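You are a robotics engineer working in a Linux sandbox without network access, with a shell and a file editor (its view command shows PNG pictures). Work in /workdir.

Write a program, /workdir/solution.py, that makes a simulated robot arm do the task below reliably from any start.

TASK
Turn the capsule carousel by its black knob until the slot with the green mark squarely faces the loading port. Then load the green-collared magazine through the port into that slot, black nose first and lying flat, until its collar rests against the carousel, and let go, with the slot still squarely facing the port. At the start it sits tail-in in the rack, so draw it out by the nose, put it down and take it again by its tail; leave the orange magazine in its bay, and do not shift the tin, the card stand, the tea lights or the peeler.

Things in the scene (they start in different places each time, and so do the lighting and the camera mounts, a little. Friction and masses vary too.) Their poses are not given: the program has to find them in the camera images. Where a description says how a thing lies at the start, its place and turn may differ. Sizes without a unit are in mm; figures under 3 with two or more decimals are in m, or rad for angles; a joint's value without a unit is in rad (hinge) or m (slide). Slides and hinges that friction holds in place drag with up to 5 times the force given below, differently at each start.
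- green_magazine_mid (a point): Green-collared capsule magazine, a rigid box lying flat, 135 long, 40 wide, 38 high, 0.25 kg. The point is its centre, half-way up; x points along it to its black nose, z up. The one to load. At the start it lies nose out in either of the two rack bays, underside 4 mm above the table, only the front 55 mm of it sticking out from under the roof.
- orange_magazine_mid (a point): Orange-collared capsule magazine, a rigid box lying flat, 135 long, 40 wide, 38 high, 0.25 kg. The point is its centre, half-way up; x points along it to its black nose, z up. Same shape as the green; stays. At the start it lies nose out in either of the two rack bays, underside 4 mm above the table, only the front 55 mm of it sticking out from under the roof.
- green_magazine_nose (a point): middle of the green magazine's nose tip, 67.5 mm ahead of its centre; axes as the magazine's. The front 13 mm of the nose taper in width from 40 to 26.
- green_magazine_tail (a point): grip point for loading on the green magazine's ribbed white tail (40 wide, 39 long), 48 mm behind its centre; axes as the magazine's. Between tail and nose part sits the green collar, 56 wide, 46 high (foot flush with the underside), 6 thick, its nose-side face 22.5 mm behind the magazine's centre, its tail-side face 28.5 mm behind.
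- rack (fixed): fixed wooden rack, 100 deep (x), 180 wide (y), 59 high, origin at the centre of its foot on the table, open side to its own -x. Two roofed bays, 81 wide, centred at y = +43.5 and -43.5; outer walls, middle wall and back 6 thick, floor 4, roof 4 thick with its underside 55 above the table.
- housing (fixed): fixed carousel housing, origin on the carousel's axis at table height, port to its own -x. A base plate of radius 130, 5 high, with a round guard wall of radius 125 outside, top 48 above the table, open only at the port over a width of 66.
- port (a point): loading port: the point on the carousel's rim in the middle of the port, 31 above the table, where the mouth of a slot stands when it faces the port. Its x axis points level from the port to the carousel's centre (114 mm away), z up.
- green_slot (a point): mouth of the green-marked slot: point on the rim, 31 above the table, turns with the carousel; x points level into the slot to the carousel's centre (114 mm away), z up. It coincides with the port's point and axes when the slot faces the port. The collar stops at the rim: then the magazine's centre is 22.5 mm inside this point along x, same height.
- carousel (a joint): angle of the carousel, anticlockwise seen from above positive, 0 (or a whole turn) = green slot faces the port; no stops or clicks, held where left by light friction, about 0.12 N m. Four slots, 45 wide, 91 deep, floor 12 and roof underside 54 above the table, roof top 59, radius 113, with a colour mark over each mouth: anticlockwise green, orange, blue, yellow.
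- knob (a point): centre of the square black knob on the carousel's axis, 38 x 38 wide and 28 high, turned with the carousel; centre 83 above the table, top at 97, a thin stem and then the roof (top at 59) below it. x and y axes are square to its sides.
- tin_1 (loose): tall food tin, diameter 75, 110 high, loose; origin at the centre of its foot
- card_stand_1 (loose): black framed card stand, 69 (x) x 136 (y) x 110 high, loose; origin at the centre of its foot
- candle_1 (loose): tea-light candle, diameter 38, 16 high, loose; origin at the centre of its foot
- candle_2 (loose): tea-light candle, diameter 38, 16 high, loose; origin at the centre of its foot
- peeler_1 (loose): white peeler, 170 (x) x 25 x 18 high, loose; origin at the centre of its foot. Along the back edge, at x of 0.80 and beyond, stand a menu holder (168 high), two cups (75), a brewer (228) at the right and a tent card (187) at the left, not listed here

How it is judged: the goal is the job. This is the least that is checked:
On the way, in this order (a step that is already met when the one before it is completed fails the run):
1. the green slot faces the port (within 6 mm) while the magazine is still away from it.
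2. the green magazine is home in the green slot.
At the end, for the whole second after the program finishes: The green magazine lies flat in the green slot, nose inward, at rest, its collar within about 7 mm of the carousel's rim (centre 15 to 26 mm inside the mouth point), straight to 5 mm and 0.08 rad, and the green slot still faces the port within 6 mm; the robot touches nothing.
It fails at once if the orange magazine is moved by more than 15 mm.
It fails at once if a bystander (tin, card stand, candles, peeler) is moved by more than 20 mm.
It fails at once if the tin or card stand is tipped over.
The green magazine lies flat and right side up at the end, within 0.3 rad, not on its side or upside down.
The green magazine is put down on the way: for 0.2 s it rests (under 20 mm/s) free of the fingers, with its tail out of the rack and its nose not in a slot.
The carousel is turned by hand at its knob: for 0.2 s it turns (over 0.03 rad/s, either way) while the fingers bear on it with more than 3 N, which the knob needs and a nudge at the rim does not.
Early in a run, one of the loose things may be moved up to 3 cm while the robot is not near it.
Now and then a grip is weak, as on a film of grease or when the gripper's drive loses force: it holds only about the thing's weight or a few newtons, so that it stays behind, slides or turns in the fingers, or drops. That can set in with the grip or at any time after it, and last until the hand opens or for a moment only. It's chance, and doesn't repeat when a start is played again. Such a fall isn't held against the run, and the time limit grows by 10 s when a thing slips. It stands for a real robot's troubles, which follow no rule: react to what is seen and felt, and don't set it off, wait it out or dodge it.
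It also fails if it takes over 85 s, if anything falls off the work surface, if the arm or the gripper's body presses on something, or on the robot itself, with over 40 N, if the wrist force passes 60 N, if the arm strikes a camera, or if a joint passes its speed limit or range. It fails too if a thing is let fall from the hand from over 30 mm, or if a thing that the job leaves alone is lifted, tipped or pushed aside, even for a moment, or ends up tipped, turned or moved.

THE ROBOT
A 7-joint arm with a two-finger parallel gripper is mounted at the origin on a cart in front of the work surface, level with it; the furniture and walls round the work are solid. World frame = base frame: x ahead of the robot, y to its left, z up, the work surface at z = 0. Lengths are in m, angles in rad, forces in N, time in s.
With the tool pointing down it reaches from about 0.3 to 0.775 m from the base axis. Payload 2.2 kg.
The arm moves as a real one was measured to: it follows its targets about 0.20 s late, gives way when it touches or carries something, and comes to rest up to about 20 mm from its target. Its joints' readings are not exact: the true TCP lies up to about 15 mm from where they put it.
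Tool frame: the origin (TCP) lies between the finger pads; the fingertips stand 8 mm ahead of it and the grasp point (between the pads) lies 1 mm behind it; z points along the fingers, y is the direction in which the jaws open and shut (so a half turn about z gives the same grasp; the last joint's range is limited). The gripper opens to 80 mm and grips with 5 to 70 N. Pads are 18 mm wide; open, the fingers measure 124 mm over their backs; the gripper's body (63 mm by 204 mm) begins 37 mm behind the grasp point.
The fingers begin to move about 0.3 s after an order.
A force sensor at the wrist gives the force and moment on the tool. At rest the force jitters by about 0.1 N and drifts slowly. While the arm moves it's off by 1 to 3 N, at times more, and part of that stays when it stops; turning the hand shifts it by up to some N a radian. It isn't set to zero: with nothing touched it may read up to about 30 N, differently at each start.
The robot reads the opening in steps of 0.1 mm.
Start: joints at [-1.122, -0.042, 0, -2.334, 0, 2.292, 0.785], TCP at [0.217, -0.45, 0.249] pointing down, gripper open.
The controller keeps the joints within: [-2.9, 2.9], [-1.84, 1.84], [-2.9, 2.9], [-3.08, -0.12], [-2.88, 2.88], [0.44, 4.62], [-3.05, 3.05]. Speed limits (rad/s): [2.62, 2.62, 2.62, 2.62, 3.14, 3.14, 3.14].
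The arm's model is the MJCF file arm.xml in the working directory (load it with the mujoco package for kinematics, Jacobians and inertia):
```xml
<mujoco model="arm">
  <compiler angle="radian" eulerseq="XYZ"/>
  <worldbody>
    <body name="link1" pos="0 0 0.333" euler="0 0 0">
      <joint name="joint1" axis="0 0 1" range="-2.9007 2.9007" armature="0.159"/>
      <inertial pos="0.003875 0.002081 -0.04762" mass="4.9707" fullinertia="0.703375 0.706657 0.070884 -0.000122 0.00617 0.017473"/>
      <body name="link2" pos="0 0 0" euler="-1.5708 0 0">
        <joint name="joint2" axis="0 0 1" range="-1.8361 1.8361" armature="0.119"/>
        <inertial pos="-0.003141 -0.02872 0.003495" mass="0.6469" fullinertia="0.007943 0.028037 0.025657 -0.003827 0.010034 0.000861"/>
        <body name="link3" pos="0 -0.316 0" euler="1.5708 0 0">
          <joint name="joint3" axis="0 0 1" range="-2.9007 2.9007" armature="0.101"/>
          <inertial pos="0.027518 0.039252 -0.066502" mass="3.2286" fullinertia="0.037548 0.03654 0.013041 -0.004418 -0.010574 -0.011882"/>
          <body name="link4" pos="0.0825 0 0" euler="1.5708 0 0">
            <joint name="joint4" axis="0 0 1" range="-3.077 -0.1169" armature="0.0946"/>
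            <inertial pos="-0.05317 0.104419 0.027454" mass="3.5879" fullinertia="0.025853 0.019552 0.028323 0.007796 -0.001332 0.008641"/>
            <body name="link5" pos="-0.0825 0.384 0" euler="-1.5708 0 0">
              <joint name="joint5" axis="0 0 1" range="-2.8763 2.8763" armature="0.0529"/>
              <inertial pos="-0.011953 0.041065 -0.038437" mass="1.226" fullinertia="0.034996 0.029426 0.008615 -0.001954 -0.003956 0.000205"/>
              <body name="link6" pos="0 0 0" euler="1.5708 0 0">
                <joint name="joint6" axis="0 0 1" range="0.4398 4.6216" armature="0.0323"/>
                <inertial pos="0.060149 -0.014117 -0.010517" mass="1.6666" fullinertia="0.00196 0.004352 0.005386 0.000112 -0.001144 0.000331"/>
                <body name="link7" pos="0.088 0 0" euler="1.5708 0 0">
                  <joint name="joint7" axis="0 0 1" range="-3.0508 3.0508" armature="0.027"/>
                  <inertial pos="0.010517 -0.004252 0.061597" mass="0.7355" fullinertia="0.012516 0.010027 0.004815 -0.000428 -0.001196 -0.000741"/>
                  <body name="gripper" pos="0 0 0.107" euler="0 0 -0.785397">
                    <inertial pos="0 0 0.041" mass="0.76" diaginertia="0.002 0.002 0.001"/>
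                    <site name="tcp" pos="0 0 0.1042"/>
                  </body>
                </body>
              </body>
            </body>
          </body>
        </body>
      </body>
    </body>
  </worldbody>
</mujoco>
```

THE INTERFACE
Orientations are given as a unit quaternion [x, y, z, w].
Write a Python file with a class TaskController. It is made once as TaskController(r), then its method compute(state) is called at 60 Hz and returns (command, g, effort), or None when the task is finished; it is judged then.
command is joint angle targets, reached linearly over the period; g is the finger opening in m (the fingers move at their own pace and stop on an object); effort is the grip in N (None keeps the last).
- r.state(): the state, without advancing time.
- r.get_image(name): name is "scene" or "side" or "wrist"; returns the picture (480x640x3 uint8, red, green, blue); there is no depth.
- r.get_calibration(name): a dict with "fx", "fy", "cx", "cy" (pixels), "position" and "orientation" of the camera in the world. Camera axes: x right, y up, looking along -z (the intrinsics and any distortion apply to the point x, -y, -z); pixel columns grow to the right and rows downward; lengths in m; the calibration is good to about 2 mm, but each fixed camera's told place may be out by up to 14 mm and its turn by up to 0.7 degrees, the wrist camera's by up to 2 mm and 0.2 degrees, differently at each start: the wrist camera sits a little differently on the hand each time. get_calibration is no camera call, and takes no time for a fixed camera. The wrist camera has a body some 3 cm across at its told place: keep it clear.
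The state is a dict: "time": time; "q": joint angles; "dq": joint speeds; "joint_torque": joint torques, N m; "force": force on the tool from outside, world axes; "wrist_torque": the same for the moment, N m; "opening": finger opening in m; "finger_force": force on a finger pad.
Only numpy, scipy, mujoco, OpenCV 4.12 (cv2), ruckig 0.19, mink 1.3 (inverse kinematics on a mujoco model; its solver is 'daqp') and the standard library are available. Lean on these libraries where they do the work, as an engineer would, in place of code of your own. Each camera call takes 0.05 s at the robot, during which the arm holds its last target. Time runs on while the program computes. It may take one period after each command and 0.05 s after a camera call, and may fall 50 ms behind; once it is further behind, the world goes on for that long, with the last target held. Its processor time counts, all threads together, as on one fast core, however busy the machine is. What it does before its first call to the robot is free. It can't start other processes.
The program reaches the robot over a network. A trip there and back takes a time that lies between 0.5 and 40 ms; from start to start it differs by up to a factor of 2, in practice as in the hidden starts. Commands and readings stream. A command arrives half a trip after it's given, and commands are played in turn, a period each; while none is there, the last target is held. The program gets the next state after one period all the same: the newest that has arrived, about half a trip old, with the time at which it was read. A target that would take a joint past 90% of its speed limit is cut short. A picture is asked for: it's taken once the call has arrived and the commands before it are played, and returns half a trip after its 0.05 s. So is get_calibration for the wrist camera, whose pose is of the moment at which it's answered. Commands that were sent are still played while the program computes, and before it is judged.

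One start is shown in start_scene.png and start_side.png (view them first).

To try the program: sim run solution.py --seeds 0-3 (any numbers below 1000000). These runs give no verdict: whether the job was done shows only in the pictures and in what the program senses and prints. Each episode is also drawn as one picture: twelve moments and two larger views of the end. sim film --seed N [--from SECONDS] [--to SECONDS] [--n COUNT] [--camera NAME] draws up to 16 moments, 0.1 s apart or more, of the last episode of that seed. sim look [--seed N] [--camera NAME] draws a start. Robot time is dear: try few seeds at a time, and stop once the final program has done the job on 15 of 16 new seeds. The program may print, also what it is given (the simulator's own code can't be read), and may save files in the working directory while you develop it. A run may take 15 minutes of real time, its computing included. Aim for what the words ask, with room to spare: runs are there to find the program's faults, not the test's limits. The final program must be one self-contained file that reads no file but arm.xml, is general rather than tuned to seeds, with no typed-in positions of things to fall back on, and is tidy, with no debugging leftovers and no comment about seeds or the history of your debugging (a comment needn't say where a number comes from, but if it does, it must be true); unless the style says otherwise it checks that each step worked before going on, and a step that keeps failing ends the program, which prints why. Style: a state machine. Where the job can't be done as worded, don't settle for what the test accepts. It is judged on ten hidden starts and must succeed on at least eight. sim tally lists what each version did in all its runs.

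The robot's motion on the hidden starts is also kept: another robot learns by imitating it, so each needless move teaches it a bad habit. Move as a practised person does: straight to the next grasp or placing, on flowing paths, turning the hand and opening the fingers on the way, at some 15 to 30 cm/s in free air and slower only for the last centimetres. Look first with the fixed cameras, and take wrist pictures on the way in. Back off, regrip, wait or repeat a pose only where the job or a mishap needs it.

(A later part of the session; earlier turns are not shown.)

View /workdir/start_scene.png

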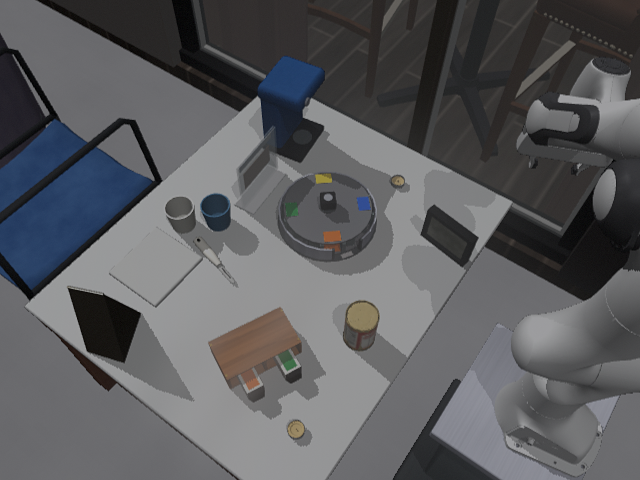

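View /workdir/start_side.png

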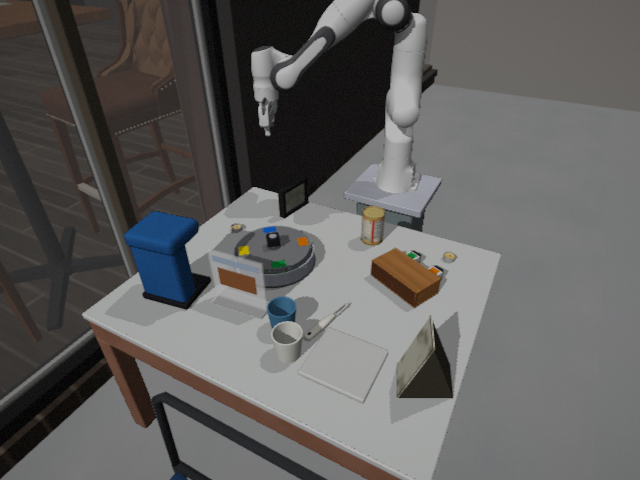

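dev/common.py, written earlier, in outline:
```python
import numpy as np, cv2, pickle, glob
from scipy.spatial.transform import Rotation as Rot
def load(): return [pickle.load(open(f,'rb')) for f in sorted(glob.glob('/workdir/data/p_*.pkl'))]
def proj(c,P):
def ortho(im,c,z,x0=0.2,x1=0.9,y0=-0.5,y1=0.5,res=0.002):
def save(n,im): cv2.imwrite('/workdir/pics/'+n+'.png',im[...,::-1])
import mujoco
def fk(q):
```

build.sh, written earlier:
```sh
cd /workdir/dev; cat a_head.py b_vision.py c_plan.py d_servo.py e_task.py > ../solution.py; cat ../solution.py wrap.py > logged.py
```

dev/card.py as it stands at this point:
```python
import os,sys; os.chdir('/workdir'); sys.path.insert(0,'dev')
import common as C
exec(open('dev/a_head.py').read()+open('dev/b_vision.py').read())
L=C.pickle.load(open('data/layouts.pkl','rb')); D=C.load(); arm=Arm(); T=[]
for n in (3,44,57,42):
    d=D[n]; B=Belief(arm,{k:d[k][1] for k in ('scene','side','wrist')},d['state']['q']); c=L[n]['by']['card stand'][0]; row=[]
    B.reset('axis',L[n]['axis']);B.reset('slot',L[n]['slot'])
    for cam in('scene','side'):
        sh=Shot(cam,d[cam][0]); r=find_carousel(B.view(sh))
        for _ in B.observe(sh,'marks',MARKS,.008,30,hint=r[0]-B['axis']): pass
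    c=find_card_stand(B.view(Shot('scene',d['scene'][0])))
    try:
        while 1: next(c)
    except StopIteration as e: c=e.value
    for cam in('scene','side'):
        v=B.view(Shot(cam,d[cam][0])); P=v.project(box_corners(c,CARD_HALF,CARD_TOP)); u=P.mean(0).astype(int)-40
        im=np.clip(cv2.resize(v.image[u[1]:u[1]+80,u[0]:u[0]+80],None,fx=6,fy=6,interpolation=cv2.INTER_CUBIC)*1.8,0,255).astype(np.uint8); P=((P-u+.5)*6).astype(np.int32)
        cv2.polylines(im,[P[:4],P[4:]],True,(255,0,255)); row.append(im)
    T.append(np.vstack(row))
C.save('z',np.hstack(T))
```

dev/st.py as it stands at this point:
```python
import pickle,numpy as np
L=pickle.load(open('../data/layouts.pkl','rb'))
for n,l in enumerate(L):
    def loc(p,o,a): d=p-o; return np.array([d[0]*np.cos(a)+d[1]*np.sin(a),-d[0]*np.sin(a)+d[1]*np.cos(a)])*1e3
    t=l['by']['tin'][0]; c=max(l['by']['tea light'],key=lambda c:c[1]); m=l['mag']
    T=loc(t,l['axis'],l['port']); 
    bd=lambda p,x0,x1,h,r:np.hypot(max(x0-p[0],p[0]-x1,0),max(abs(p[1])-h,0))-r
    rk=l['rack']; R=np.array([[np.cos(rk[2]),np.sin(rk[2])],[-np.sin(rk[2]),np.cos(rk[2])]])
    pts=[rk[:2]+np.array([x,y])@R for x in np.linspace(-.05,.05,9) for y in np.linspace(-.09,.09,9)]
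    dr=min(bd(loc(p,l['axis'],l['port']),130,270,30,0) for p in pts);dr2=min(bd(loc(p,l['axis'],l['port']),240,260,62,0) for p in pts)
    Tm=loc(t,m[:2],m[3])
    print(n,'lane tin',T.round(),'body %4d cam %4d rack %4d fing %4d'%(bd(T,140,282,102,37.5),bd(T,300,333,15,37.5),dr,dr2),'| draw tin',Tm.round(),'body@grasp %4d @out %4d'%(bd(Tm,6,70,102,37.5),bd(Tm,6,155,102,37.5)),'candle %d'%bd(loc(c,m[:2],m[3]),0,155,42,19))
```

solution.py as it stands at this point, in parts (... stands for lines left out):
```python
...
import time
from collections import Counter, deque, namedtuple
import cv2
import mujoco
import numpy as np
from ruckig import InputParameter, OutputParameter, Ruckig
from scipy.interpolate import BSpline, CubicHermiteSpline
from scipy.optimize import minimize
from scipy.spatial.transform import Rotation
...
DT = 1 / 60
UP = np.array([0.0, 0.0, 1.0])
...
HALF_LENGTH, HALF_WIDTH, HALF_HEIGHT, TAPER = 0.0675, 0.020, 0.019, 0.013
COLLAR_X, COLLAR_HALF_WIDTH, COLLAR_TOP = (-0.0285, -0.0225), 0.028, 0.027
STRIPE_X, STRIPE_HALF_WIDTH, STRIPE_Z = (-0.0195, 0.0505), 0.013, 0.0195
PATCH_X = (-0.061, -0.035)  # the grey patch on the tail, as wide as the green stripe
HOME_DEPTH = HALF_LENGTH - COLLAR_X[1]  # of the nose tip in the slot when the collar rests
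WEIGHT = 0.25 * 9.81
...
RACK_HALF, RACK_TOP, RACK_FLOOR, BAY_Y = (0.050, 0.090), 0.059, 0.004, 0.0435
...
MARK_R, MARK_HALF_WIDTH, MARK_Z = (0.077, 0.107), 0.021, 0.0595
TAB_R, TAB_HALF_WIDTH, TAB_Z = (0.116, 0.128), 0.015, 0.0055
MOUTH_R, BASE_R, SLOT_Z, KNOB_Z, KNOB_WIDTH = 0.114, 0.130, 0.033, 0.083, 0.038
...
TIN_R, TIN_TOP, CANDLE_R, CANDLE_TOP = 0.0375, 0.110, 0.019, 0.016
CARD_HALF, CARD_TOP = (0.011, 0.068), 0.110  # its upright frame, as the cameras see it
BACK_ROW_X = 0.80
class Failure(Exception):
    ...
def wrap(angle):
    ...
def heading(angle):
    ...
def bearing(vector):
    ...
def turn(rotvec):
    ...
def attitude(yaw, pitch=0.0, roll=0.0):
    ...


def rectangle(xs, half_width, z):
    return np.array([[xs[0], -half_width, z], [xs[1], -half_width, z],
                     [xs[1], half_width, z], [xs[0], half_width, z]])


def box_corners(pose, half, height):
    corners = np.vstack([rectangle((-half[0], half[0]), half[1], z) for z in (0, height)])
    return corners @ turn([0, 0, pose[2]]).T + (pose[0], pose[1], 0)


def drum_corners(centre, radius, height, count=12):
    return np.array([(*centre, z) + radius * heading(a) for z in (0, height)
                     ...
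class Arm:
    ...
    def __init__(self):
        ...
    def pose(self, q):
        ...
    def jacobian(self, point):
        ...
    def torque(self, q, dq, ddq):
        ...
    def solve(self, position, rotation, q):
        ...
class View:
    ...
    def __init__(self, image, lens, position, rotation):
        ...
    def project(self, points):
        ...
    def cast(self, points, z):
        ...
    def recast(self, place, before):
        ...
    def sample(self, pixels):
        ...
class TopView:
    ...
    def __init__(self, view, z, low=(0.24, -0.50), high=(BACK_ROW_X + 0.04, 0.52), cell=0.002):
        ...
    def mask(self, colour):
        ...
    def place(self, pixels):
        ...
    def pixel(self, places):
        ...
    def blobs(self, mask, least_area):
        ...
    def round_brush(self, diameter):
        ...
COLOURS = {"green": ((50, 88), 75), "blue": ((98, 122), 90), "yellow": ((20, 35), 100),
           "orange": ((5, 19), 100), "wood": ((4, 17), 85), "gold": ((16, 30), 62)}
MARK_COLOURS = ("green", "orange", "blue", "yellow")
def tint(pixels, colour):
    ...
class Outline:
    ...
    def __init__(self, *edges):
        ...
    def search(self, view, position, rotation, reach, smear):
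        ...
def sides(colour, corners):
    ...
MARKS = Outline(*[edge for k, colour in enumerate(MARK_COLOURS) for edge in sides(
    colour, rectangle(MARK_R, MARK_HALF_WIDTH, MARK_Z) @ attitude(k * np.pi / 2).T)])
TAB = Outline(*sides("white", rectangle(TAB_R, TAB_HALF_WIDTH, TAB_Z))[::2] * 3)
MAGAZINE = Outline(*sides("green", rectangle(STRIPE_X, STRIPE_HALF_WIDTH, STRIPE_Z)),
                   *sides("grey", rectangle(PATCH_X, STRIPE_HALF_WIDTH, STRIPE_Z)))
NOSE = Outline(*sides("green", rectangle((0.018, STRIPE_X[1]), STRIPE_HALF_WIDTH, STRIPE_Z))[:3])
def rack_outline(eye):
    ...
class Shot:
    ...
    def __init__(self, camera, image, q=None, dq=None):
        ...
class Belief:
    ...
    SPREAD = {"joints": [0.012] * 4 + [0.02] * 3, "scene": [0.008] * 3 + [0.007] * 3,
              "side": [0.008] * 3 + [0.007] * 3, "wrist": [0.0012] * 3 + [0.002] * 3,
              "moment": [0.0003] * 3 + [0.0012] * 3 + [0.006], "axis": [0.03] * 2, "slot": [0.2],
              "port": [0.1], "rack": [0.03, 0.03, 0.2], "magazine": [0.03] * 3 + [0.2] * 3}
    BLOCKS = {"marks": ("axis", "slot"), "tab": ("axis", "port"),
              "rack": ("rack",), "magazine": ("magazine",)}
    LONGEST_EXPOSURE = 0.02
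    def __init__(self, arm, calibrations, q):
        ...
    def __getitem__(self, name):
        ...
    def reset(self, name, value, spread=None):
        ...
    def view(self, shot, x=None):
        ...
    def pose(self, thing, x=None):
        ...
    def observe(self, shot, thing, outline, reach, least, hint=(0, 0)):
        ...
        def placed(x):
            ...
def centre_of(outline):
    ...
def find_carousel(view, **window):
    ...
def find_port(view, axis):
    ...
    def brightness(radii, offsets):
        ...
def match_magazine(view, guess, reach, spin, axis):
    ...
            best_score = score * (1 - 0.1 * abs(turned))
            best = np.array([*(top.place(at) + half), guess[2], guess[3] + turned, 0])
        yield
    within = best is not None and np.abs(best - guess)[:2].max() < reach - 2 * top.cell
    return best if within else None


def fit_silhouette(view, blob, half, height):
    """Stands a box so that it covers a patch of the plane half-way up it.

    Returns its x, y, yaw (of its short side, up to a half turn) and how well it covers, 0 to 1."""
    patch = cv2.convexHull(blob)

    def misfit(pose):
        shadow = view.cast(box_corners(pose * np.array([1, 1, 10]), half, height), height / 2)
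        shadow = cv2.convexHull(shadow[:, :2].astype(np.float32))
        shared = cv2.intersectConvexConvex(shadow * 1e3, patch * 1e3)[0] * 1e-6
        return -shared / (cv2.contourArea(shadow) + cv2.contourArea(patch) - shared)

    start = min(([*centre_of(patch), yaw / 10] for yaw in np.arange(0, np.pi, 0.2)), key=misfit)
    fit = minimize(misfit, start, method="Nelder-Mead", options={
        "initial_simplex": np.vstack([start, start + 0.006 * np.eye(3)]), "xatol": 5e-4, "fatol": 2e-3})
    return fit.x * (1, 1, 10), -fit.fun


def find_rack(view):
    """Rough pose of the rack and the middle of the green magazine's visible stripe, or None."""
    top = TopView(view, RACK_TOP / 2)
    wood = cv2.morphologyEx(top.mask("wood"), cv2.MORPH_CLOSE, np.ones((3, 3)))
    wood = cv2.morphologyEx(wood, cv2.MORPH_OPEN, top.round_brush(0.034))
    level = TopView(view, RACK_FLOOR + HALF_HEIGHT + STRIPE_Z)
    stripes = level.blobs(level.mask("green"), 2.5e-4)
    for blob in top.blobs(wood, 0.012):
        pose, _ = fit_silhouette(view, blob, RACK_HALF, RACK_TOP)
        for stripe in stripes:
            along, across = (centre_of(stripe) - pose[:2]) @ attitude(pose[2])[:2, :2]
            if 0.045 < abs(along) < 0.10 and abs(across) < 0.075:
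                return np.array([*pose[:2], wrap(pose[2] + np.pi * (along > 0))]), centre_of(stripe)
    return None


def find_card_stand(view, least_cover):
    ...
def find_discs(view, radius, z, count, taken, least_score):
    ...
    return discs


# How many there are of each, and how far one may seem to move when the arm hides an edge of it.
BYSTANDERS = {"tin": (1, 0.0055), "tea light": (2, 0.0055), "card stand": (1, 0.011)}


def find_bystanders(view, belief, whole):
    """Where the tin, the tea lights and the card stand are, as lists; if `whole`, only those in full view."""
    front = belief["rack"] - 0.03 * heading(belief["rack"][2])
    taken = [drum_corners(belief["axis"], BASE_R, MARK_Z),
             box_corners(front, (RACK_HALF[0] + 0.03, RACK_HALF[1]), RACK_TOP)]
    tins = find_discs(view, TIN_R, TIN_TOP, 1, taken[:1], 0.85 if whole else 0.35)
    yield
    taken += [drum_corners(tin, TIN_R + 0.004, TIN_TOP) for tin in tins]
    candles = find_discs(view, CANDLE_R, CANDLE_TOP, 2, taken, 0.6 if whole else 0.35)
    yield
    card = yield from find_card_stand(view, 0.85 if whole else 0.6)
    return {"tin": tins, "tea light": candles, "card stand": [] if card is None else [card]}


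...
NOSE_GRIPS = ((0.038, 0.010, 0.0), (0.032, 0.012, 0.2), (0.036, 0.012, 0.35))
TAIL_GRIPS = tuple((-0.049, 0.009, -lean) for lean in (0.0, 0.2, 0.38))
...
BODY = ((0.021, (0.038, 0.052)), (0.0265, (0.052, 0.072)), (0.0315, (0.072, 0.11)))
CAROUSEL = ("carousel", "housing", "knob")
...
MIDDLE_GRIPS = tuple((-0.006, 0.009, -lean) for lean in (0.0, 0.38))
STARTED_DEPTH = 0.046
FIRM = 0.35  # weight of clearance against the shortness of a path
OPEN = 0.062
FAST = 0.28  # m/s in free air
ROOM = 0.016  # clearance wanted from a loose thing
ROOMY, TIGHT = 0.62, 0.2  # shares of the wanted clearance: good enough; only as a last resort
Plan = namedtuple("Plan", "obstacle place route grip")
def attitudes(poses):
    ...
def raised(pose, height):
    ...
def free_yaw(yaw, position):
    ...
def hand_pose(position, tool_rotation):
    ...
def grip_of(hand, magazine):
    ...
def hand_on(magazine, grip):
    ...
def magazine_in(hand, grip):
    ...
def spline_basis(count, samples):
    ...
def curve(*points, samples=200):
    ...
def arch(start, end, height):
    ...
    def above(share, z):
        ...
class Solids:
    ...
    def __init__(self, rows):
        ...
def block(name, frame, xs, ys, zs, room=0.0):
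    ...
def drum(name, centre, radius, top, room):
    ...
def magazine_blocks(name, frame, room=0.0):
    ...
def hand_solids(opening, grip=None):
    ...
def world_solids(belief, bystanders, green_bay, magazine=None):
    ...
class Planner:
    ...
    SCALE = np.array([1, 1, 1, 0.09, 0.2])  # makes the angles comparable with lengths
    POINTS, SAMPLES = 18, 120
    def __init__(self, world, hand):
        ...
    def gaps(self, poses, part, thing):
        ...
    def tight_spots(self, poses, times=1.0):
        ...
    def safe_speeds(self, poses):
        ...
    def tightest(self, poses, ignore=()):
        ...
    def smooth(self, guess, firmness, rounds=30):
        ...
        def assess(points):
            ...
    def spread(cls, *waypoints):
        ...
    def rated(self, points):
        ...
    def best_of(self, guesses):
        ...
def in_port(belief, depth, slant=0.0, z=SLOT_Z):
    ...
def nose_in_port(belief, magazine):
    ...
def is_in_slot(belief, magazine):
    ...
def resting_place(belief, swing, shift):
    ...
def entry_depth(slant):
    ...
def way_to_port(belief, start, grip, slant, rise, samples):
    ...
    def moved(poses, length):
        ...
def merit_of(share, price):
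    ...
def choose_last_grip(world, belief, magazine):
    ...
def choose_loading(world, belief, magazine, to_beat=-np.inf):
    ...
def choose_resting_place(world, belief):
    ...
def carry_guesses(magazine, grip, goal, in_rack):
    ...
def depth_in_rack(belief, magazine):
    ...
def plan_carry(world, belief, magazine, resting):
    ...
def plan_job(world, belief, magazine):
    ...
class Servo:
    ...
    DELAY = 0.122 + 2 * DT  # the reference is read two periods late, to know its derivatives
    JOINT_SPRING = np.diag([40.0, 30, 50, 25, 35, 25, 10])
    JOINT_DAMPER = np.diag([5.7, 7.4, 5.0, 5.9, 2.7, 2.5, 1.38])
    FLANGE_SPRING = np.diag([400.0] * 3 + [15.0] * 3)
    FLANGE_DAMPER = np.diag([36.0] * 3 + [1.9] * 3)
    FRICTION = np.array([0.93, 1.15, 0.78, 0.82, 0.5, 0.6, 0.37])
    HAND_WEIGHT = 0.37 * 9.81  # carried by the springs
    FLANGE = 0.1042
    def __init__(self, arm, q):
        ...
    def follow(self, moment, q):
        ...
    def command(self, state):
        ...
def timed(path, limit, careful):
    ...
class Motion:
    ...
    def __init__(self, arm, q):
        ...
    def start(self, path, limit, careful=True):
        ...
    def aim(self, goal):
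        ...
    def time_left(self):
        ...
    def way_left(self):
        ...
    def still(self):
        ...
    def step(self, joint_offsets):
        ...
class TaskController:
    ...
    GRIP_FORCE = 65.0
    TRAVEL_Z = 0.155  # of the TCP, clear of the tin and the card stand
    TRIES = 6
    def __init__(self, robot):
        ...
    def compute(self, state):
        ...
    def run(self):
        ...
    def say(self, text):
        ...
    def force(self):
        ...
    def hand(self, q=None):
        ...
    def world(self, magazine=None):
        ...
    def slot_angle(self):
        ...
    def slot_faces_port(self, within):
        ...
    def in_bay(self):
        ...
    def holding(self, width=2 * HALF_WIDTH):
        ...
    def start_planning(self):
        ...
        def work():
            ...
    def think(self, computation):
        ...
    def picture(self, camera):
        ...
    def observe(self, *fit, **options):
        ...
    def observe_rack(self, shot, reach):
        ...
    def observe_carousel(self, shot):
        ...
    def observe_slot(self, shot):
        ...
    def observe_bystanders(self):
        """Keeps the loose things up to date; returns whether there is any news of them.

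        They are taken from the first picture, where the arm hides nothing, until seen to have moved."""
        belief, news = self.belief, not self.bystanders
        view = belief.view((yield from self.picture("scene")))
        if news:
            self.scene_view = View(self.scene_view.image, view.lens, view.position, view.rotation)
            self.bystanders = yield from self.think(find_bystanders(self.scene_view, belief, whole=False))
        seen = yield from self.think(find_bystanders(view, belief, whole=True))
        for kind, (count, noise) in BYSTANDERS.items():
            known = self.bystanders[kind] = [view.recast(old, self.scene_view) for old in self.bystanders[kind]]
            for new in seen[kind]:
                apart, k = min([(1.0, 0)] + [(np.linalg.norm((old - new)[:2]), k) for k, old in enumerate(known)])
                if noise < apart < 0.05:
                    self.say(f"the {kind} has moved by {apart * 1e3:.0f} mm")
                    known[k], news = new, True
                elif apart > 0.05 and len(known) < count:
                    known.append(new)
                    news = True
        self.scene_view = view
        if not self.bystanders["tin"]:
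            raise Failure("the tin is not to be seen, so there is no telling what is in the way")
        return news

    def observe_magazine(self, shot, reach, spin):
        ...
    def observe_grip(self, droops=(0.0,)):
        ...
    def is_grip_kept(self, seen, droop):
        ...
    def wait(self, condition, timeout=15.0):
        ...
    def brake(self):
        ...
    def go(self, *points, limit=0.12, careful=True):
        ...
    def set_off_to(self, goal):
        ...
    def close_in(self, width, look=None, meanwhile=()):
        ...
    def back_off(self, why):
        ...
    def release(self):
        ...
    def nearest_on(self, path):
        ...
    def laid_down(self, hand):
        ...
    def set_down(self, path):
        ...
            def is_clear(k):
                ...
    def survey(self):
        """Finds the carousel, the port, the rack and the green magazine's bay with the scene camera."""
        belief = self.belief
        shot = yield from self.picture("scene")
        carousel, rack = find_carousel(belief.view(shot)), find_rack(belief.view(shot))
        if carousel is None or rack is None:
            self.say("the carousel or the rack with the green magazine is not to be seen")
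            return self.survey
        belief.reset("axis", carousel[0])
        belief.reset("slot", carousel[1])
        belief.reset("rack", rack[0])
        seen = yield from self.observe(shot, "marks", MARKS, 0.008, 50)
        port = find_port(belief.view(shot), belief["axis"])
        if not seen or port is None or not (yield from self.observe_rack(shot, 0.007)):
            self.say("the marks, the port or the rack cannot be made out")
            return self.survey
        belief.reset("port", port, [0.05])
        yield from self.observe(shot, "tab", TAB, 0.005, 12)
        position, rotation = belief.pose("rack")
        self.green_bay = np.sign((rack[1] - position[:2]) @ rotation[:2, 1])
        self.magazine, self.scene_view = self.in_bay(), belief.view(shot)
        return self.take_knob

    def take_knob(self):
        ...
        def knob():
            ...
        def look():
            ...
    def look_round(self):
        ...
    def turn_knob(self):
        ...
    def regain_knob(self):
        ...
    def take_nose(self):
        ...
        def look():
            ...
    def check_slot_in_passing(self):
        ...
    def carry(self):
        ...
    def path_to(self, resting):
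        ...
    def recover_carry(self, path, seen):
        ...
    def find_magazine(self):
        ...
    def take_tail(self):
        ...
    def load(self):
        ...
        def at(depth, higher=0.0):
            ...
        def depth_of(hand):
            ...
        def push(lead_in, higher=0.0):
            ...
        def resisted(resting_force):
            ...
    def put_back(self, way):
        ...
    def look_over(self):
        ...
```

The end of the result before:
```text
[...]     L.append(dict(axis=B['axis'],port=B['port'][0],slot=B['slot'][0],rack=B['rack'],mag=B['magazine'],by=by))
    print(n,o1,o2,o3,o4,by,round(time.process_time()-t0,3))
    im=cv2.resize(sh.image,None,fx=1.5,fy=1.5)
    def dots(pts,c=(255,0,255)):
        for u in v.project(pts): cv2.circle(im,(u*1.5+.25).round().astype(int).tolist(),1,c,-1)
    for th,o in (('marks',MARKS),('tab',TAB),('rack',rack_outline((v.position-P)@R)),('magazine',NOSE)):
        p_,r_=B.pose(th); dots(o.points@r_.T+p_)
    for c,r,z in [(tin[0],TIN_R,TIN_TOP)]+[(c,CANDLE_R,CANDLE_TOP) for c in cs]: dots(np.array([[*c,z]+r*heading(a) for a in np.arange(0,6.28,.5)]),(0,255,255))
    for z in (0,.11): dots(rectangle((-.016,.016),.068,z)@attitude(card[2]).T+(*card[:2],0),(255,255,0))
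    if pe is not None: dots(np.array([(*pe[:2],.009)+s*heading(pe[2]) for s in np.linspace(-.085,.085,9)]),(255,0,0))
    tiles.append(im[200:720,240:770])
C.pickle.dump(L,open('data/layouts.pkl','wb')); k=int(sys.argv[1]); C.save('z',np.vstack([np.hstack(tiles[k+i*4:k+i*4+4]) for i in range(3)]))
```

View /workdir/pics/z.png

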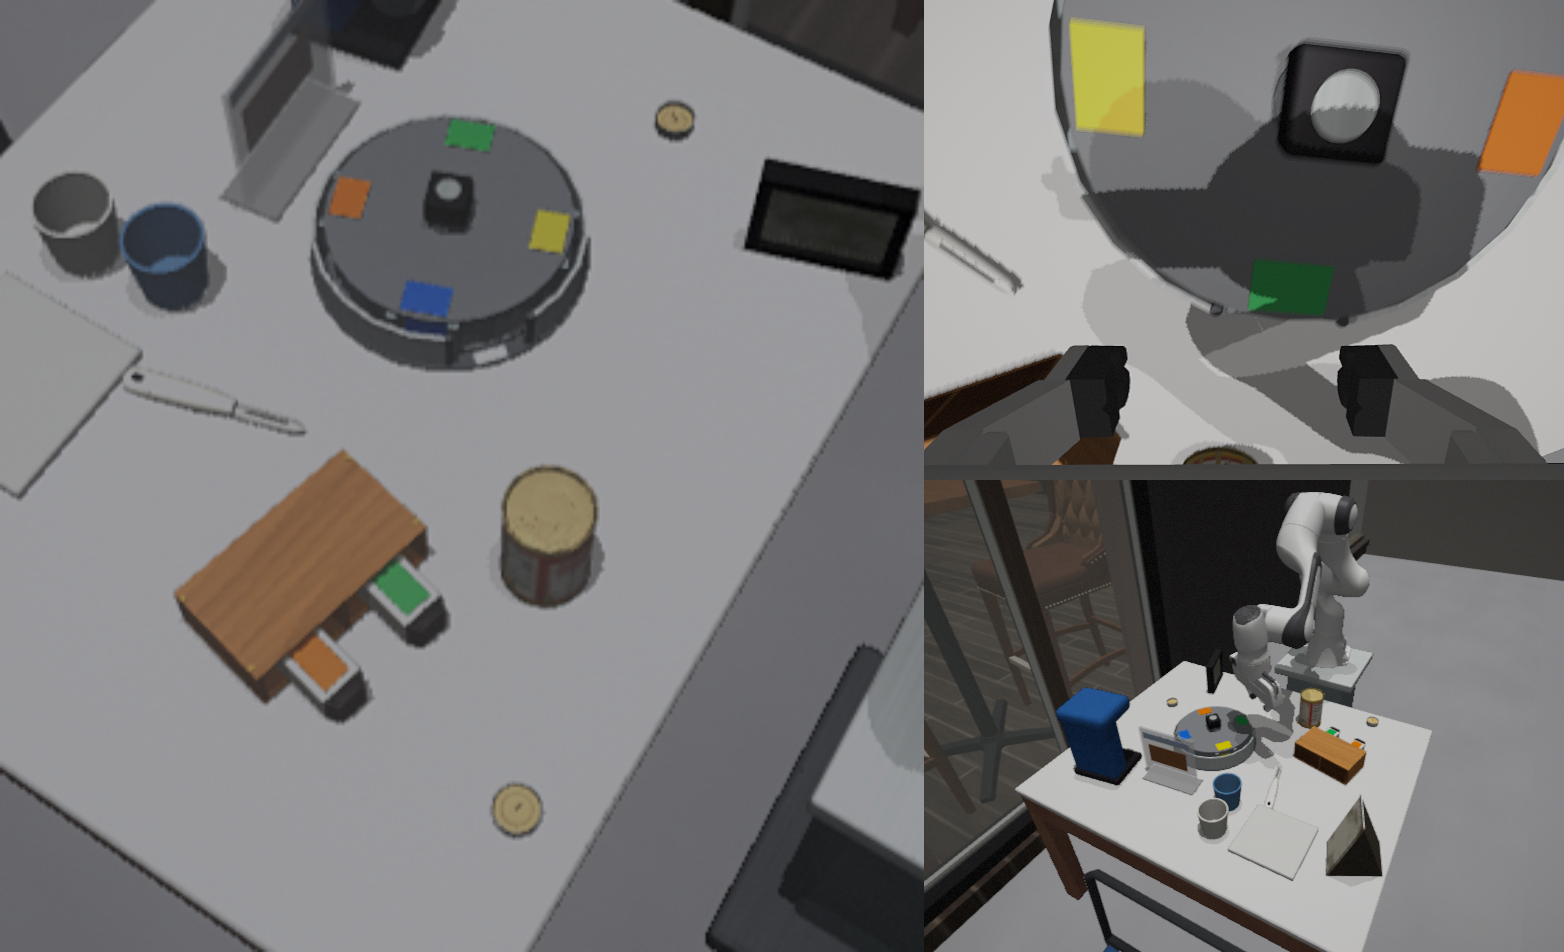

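```bash
cd /workdir/dev; cat > rk.py <<'E'
import os,sys; os.chdir('/workdir'); sys.path.insert(0,'dev')
import common as C
exec(open('solution.py').read())
d=C.load()[0]; arm=Arm(); T=[]
D=C.pickle.load(open('data/r_6162.pkl','rb')); P=D['pics']
for p in P[:2]:
    B=Belief(arm,{k:d[k][1] for k in ('scene','side','wrist')},d['state']['q']); _,B.lens,B.mount=D['B']
    v=B.view(Shot('scene',p[2])); top=TopView(v,RACK_TOP/2); m=top.mask('wood')
    wood = cv2.morphologyEx(m, cv2.MORPH_CLOSE, np.ones((3, 3))); wood = cv2.morphologyEx(wood, cv2.MORPH_OPEN, top.round_brush(0.034))
    print(find_rack(v),[fit_silhouette(v,b,RACK_HALF,RACK_TOP) for b in top.blobs(wood,.012)])
    T.append(np.hstack([cv2.resize(x[80:250,270:450],None,fx=3,fy=3,interpolation=0) for x in (top.image,np.dstack([m]*3),np.dstack([wood]*3))]))
C.save('z',np.vstack(T))
E
python rk.py
```

View /workdir/pics/z.png

```text
(array([ 0.57990362,  0.2161511 , -0.10196296]), array([0.49730262, 0.19017106])) [(array([0.57990362, 0.2161511 , 3.03962969]), np.float64(0.8203721297694803))]
(array([ 0.58027535,  0.21603475, -0.09780426]), array([0.49730262, 0.19017106])) [(array([0.58027535, 0.21603475, 3.04378839]), np.float64(0.8197136276894409))]
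```

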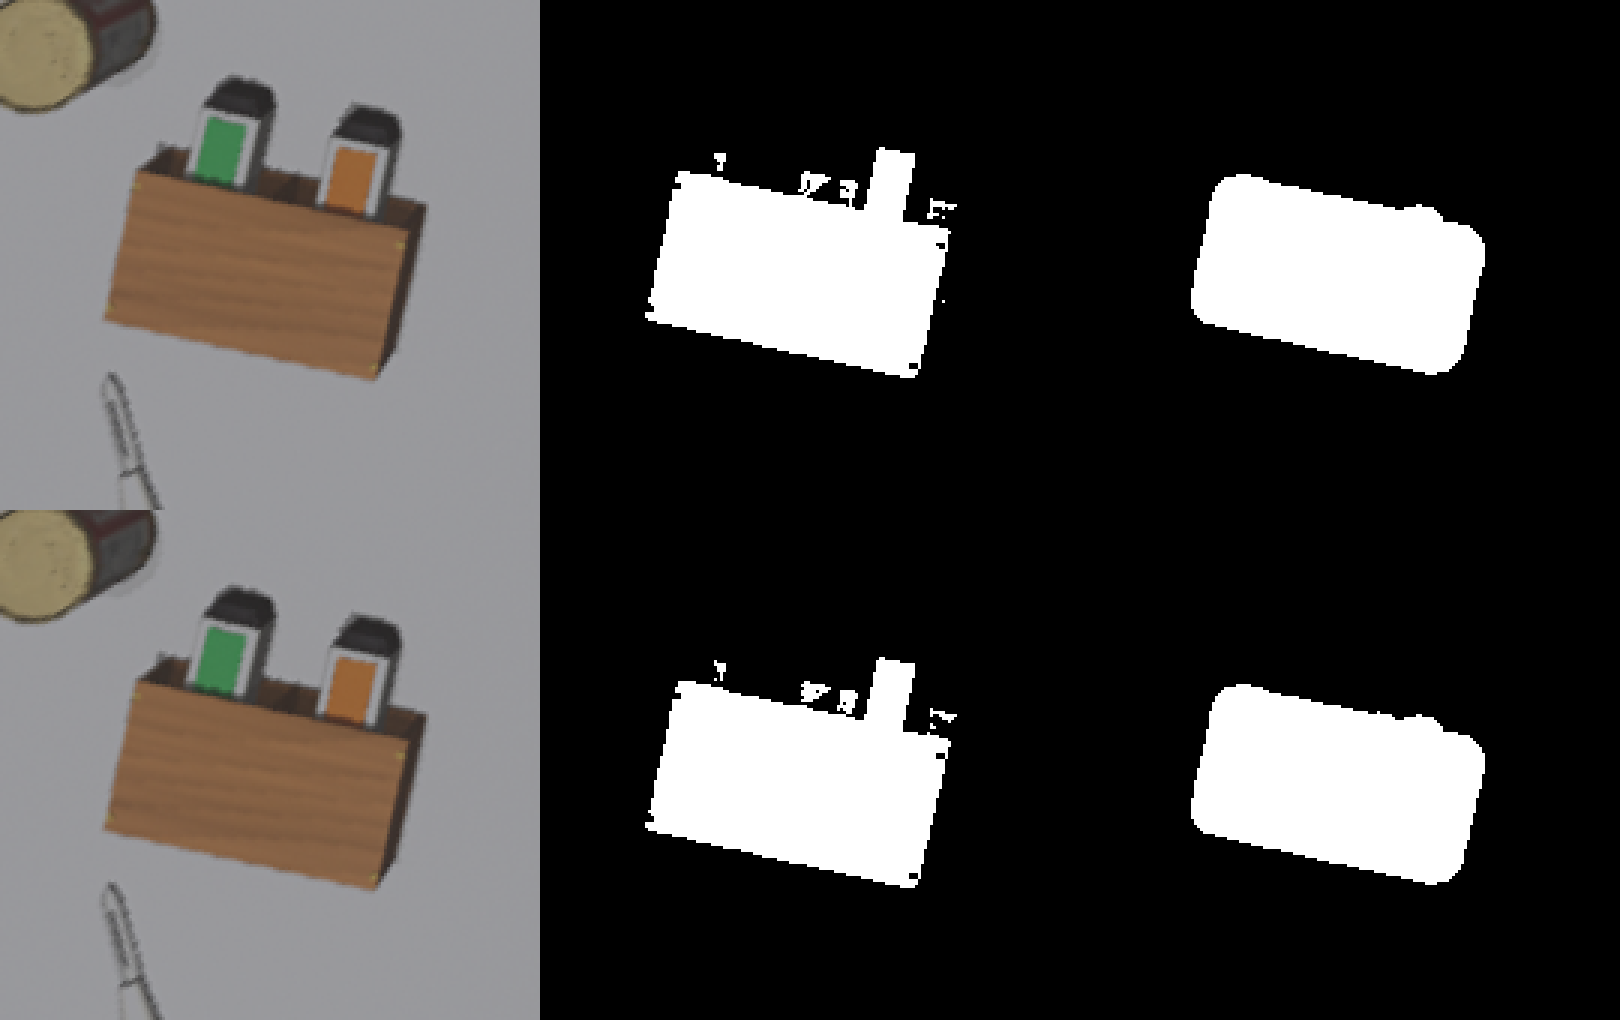

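```bash
cd /workdir/dev; python - <<'E'
s=open('a_head.py').read()
s=s.replace('''def box_corners(pose, half, height):
    corners = np.vstack([rectangle((-half[0], half[0]), half[1], z) for z in (0, height)])''','''def box_corners(pose, half, height, foot=0.0):
    corners = np.vstack([rectangle((-half[0], half[0]), half[1], z) for z in (foot, height)])''')
open('a_head.py','w').write(s)
s=open('b_vision.py').read()
s=s.replace('''def fit_silhouette(view, blob, half, height):
    """Stands a box so that it covers a patch of the plane half-way up it.
''','''def fit_silhouette(view, blob, half, height, foot=0.0):
    """Stands a box so that its part above `foot` covers a patch of the plane half-way up it.
''').replace("half, height), height / 2)","half, height, foot), height / 2)")
s=s.replace('''        pose, _ = fit_silhouette(view, blob, RACK_HALF, RACK_TOP)
''','''        fits = [fit_silhouette(view, blob, RACK_HALF, RACK_TOP, foot) for foot in (0, RACK_TOP)]
        pose, _ = max(fits, key=lambda fit: fit[1])  # in dim light only the roof shows its colour
''')
s=s.replace('''def find_bystanders(view, belief, whole):
    """Where the tin, the tea lights and the card stand are, as lists; if `whole`, only those in full view."""
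''','''def find_bystanders(view, belief, known=None):
    """Where the tin, the tea lights and the card stand are, as lists; once `known`, only those in full view."""
    whole = known is not None
''')
s=s.replace("for tin in tins]\n","for tin in tins + (known[\"tin\"] if whole else [])]\n")
open('b_vision.py','w').write(s)
s=open('e_task.py').read()
s=s.replace(", belief, whole=False)",", belief)").replace("belief, whole=True)","belief, self.bystanders)")
s=s.replace("self.observe_rack(shot, 0.007)","self.observe_rack(shot, 0.009)")
open('e_task.py','w').write(s)
E
sh build.sh
cat > sv.py <<'E'
import os,sys,glob; os.chdir('/workdir'); sys.path.insert(0,'dev')
import common as C
exec(open('solution.py').read())
np.set_printoptions(precision=3,suppress=True,linewidth=200)
def run(g):
    try:
        while True: next(g)
    except StopIteration as e: return e.value
arm=Arm(); ds=C.load(); items=[]
for d in ds: items.append(('p',Belief(arm,{k:d[k][1] for k in ('scene','side','wrist')},d['state']['q']),d['scene'][0],None))
for f in sorted(glob.glob('data/r_*.pkl'),key=os.path.getmtime):
    D=C.pickle.load(open(f,'rb')); B=Belief(arm,{k:d[k][1] for k in ('scene','side','wrist')},d['state']['q']); _,B.lens,B.mount=D['B']; items.append((f,B,D['pics'][0][2],D))
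L=[]
for n,(f,B,im,D) in enumerate(items):
  out=[]
  for gain in (1,.7,1.25):
    B.mean[:]=0; B.covariance=np.diag(np.concatenate(list(B.SPREAD.values())))**2
    t0=time.process_time(); sh=Shot('scene',np.clip(im*float(gain),0,255).astype(np.uint8))
    try:
        a,s=find_carousel(B.view(sh)); rk,st=find_rack(B.view(sh)); B.reset('axis',a);B.reset('slot',s);B.reset('rack',rk); o1=run(B.observe(sh,'marks',MARKS,.008,50))
        p=find_port(B.view(sh),B['axis']); P,R=B.pose('rack'); o3=run(B.observe(sh,'rack',rack_outline((B.view(sh).position-P)@R),.009,14)); B.reset('port',p,[.05]); o2=run(B.observe(sh,'tab',TAB,.005,12)); t1=time.process_time()-t0
        by=run(find_bystanders(B.view(sh),B)); e=B['rack']-rk
    except Exception as x: print(n,f,gain,'EXC',x); continue
    if gain==1:
        P,R=B.pose('rack'); bay=np.sign((st-P[:2])@R[:2,1]); L.append(dict(axis=B['axis'],port=B['port'][0],slot=B['slot'][0],rack=B['rack'],mag=np.array([*(P+R@(-.0375,bay*BAY_Y,.023)),B['rack'][2]+np.pi,0,0]),by=by,f=f)); ref=B['rack']
    cnt=[len(v) for v in by.values()]
    if not(o1 and o2 and o3) or np.abs(e*(1,1,.1)).max()>.006 or cnt!=[1,2,1] or np.abs((B['rack']-ref)*(1,1,.1)).max()>.002: print(n,f,gain,o1,o2,o3,e,B['rack']-ref,cnt,round(t1,3))
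print(len(L),t1,[(i,l['f']) for i,l in enumerate(L) if i>63]); C.pickle.dump(L,open('data/layouts.pkl','wb'))
E
python sv.py
```

```text
1 p 1 True True True [ 0.008 -0.007 -0.001] [0. 0. 0.] [1, 2, 1] 0.027
1 p 0.7 True True True [ 0.008 -0.008 -0.005] [ 0. -0. -0.] [1, 2, 1] 0.027
1 p 1.25 True True True [ 0.008 -0.007 -0.005] [0. 0. 0.] [1, 2, 1] 0.025
3 p 1 True True True [-0.006 -0.003  0.016] [0. 0. 0.] [1, 2, 1] 0.026
3 p 0.7 True True True [-0.007 -0.003  0.013] [-0.     0.    -0.001] [1, 2, 1] 0.025
3 p 1.25 True True True [-0.006 -0.003  0.016] [0. 0. 0.] [1, 2, 1] 0.025
4 p 1 True True True [0.004 0.006 0.02 ] [0. 0. 0.] [1, 2, 1] 0.025
4 p 1.25 True True True [0.004 0.006 0.02 ] [-0.  0. -0.] [1, 2, 1] 0.025
7 p 1 True True True [ 0.008 -0.003  0.009] [0. 0. 0.] [1, 2, 1] 0.025
7 p 0.7 True True True [ 0.008 -0.003  0.01 ] [-0.    -0.     0.001] [1, 2, 1] 0.025
7 p 1.25 True True True [ 0.008 -0.003  0.01 ] [-0. -0.  0.] [1, 2, 1] 0.025
9 p 1 True True True [-0.005  0.006 -0.007] [0. 0. 0.] [1, 2, 1] 0.026
9 p 0.7 True True True [-0.005  0.006 -0.006] [-0.     0.     0.001] [1, 2, 1] 0.025
9 p 1.25 True True True [-0.005  0.007 -0.006] [-0.    -0.     0.001] [1, 2, 1] 0.025
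13 p 0.7 True True True [-0.006  0.006 -0.023] [-0. -0. -0.] [1, 2, 1] 0.027
14 p 1 True True True [ 0.001 -0.006 -0.001] [0. 0. 0.] [1, 2, 1] 0.025
14 p 0.7 True True True [ 0.001 -0.006 -0.002] [ 0.    -0.    -0.001] [1, 2, 1] 0.026
15 p 0.7 True True True [ 0.007 -0.01   0.018] [ 0.002 -0.013  0.002] [1, 2, 1] 0.025
17 p 1 True True True [ 0.007 -0.008 -0.006] [0. 0. 0.] [1, 2, 1] 0.026
17 p 0.7 True True True [ 0.008 -0.008 -0.017] [0.001 0.001 0.003] [1, 2, 1] 0.026
17 p 1.25 True True True [ 0.008 -0.008 -0.016] [0.001 0.001 0.003] [1, 2, 1] 0.025
19 p 1 True True True [ 0.007 -0.003 -0.002] [0. 0. 0.] [1, 2, 1] 0.027
19 p 0.7 True True True [ 0.007 -0.003 -0.002] [ 0. -0. -0.] [1, 2, 1] 0.026
20 p 1 True True True [-0.006  0.006 -0.023] [0. 0. 0.] [1, 2, 1] 0.026
20 p 0.7 True True True [-0.006  0.006 -0.013] [-0. -0. -0.] [1, 2, 1] 0.025
20 p 1.25 True True True [-0.006  0.006 -0.013] [-0.  0. -0.] [1, 2, 1] 0.026
21 p 1 True True True [-0.007  0.004 -0.001] [0. 0. 0.] [1, 2, 1] 0.025
21 p 0.7 True True True [-0.007  0.004 -0.002] [-0. -0. -0.] [1, 2, 1] 0.025
21 p 1.25 True True True [-0.007  0.004 -0.001] [0. 0. 0.] [1, 2, 1] 0.025
22 p 1 True True True [ 0.01  -0.003 -0.012] [0. 0. 0.] [1, 2, 1] 0.025
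22 p 0.7 True True True [ 0.01  -0.004 -0.012] [ 0.     0.    -0.001] [1, 2, 1] 0.025
22 p 1.25 True True True [ 0.01  -0.003 -0.013] [ 0.     0.    -0.001] [1, 2, 1] 0.025
24 p 0.7 True True True [ 0.005 -0.006  0.004] [-0.    -0.     0.001] [1, 2, 1] 0.025
27 p 1 True True True [ 0.006 -0.003  0.001] [0. 0. 0.] [1, 2, 1] 0.026
27 p 0.7 True True True [ 0.007 -0.003  0.001] [-0. -0.  0.] [1, 2, 1] 0.025
27 p 1.25 True True True [ 0.006 -0.003 -0.003] [-0.  0.  0.] [1, 2, 1] 0.026
28 p 1 True True False [0. 0. 0.] [0. 0. 0.] [1, 1, 1] 0.022
28 p 0.7 True True False [0. 0. 0.] [-0.    -0.     0.002] [1, 1, 1] 0.022
28 p 1.25 True True False [0. 0. 0.] [-0.     0.     0.003] [1, 1, 1] 0.022
29 p 0.7 True True True [-0.001  0.006 -0.044] [-0. -0.  0.] [1, 2, 1] 0.025
32 p 1 True True True [ 0.001  0.007 -0.024] [0. 0. 0.] [1, 2, 1] 0.026
32 p 0.7 True True True [ 0.001  0.007 -0.024] [0. 0. 0.] [1, 2, 1] 0.025
32 p 1.25 True True True [ 0.001  0.007 -0.027] [-0.  0.  0.] [1, 2, 1] 0.025
34 p 1 True True True [-0.001  0.008 -0.032] [0. 0. 0.] [1, 2, 1] 0.025
34 p 0.7 True True True [-0.001  0.008 -0.031] [-0.  0.  0.] [1, 2, 1] 0.026
34 p 1.25 True True True [-0.002  0.009 -0.031] [-0.  0.  0.] [1, 2, 1] 0.026
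35 p 1 True True True [ 0.003  0.008 -0.004] [0. 0. 0.] [1, 2, 1] 0.025
35 p 0.7 True True True [ 0.003  0.008 -0.003] [-0.    -0.     0.001] [1, 2, 1] 0.025
35 p 1.25 True True True [ 0.003  0.008 -0.005] [ 0.     0.    -0.001] [1, 2, 1] 0.025
36 p 1 True True True [ 0.001  0.007 -0.004] [0. 0. 0.] [1, 2, 1] 0.025
36 p 0.7 True True True [ 0.     0.007 -0.003] [-0.  0.  0.] [1, 2, 1] 0.025
36 p 1.25 True True True [ 0.     0.007 -0.005] [ 0.  0. -0.] [1, 2, 1] 0.025
37 p 1 True True True [ 0.007 -0.003  0.001] [0. 0. 0.] [1, 2, 1] 0.028
37 p 1.25 True True True [ 0.007 -0.003  0.001] [ 0. -0. -0.] [1, 2, 1] 0.025
38 p 1 True True True [ 0.001  0.009 -0.027] [0. 0. 0.] [1, 2, 1] 0.025
38 p 1.25 True True True [ 0.002  0.008 -0.008] [-0.  0. -0.] [1, 2, 1] 0.025
39 p 1 True True True [-0.002  0.008 -0.007] [0. 0. 0.] [1, 2, 1] 0.026
39 p 0.7 True True True [-0.002  0.009 -0.009] [-0. -0. -0.] [1, 2, 1] 0.026
39 p 1.25 True True True [-0.001  0.009 -0.014] [ 0.  0. -0.] [1, 2, 1] 0.026
40 p 1 True True True [-0.    -0.001  0.02 ] [0. 0. 0.] [1, 1, 1] 0.025
40 p 0.7 True True True [-0.001 -0.001  0.021] [-0. -0.  0.] [1, 1, 1] 0.024
40 p 1.25 True True True [ 0.    -0.001  0.009] [ 0.  0. -0.] [1, 1, 1] 0.025
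41 p 1 True True True [-0.001  0.007 -0.006] [0. 0. 0.] [1, 2, 1] 0.025
41 p 0.7 True True True [-0.001  0.007 -0.007] [ 0. -0. -0.] [1, 2, 1] 0.025
41 p 1.25 True True True [-0.001  0.007 -0.012] [ 0.  0. -0.] [1, 2, 1] 0.026
42 p 1 True True True [ 0.    -0.006 -0.   ] [0. 0. 0.] [1, 2, 1] 0.026
42 p 0.7 True True True [-0.    -0.006  0.004] [-0. -0.  0.] [1, 2, 1] 0.026
42 p 1.25 True True True [-0.    -0.006  0.005] [ 0.  0. -0.] [1, 2, 1] 0.026
43 p 1 True True True [ 0.001  0.008 -0.032] [0. 0. 0.] [1, 2, 1] 0.026
43 p 0.7 True True True [0.004 0.006 0.019] [-0.  0. -0.] [1, 2, 1] 0.027
43 p 1.25 True True True [ 0.001  0.008 -0.037] [ 0.  0. -0.] [1, 2, 1] 0.026
44 p 0.7 True True True [-0.006  0.002 -0.03 ] [ 0. -0.  0.] [1, 2, 1] 0.026
44 p 1.25 True True True [-0.006  0.002 -0.033] [ 0. -0.  0.] [1, 2, 1] 0.027
46 p 1 True True True [-0.009  0.    -0.003] [0. 0. 0.] [1, 2, 1] 0.027
46 p 0.7 True True True [-0.009 -0.001 -0.009] [-0.001 -0.001 -0.007] [1, 2, 1] 0.027
46 p 1.25 True True True [-0.009 -0.    -0.006] [-0.    -0.    -0.003] [1, 2, 1] 0.027
51 p 1 True True True [ 0.01  -0.006  0.007] [0. 0. 0.] [1, 2, 1] 0.026
51 p 0.7 True True True [ 0.01  -0.006  0.004] [ 0. -0.  0.] [1, 2, 1] 0.027
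51 p 1.25 True True True [ 0.01  -0.006  0.007] [0. 0. 0.] [1, 2, 1] 0.027
54 p 1 True True True [ 0.003  0.009 -0.003] [0. 0. 0.] [1, 2, 1] 0.026
54 p 0.7 True True True [ 0.003  0.009 -0.005] [ 0.  0. -0.] [1, 2, 1] 0.026
54 p 1.25 True True True [ 0.003  0.009 -0.005] [0. 0. 0.] [1, 2, 1] 0.026
56 p 1 True True True [-0.003  0.007 -0.039] [0. 0. 0.] [1, 2, 1] 0.025
56 p 0.7 True True True [-0.003  0.007 -0.044] [ 0.  0. -0.] [1, 2, 1] 0.025
56 p 1.25 True True True [-0.003  0.007 -0.037] [-0.  0. -0.] [1, 2, 1] 0.025
57 p 1 True True True [ 0.008 -0.004 -0.002] [0. 0. 0.] [1, 2, 1] 0.027
58 p 1.25 True True True [-0.004  0.006 -0.009] [-0. -0.  0.] [1, 2, 1] 0.025
59 p 1 True True True [ 0.011 -0.     0.015] [0. 0. 0.] [1, 2, 1] 0.026
59 p 0.7 True True True [ 0.011 -0.001  0.019] [-0. -0. -0.] [1, 2, 1] 0.025
59 p 1.25 True True True [ 0.011 -0.     0.017] [-0.    -0.    -0.001] [1, 2, 1] 0.025
64 data/r_7349.pkl 1 True True True [ 0.008 -0.007  0.002] [0. 0. 0.] [1, 2, 1] 0.025
64 data/r_7349.pkl 0.7 True True True [ 0.008 -0.008  0.003] [ 0.    -0.     0.001] [1, 2, 1] 0.024
64 data/r_7349.pkl 1.25 True True True [ 0.008 -0.007  0.003] [ 0. -0.  0.] [1, 2, 1] 0.024
67 data/r_3425.pkl 1 True True True [0.004 0.006 0.02 ] [0. 0. 0.] [1, 2, 1] 0.025
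67 data/r_3425.pkl 0.7 True True True [0.004 0.006 0.019] [-0. -0. -0.] [1, 2, 1] 0.024
72 data/r_5863.pkl 1 True True True [ 0.001  0.007 -0.026] [0. 0. 0.] [1, 2, 1] 0.024
72 data/r_5863.pkl 0.7 True True True [ 0.001  0.007 -0.025] [ 0.  0. -0.] [1, 2, 1] 0.024
72 data/r_5863.pkl 1.25 True True True [ 0.001  0.007 -0.026] [ 0.  0. -0.] [1, 2, 1] 0.024
76 data/r_16990.pkl 1 True True True [-0.006  0.011 -0.061] [0. 0. 0.] [1, 2, 1] 0.024
76 data/r_16990.pkl 1.25 True True True [-0.005  0.01  -0.048] [-0.  0.  0.] [1, 2, 1] 0.025
78 data/r_2921.pkl 1 True True True [-0.001  0.009 -0.041] [0. 0. 0.] [1, 2, 1] 0.025
78 data/r_2921.pkl 0.7 True True True [-0.002  0.009 -0.047] [ 0. -0. -0.] [1, 2, 1] 0.025
78 data/r_2921.pkl 1.25 True True True [-0.002  0.009 -0.047] [-0. -0. -0.] [1, 2, 1] 0.025
79 data/r_1441.pkl 1 True True True [-0.002  0.008 -0.018] [0. 0. 0.] [1, 2, 1] 0.024
79 data/r_1441.pkl 0.7 True True True [-0.002  0.008 -0.018] [-0. -0. -0.] [1, 2, 1] 0.024
79 data/r_1441.pkl 1.25 True True True [-0.002  0.008 -0.017] [0. 0. 0.] [1, 2, 1] 0.025
80 data/r_706.pkl 1 True True True [0.008 0.001 0.013] [0. 0. 0.] [1, 1, 1] 0.024
80 data/r_706.pkl 0.7 True True True [0.009 0.001 0.012] [-0.  0.  0.] [1, 1, 1] 0.025
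80 data/r_706.pkl 1.25 True True True [0.008 0.001 0.013] [-0.  0. -0.] [1, 1, 1] 0.025
81 0.025370399999999904 [(64, 'data/r_7349.pkl'), (65, 'data/r_2328.pkl'), (66, 'data/r_16305.pkl'), (67, 'data/r_3425.pkl'), (68, 'data/r_7568.pkl'), (69, 'data/r_5426.pkl'), (70, 'data/r_6407.pkl'), (71, 'data/r_10982.pkl'), (72, 'data/r_5863.pkl'), (73, 'data/r_3268.pkl'), (74, 'data/r_14774.pkl'), (75, 'data/r_14776.pkl'), (76, 'data/r_16990.pkl'), (77, 'data/r_6162.pkl'), (78, 'data/r_2921.pkl'), (79, 'data/r_1441.pkl'), (80, 'data/r_706.pkl')]
```

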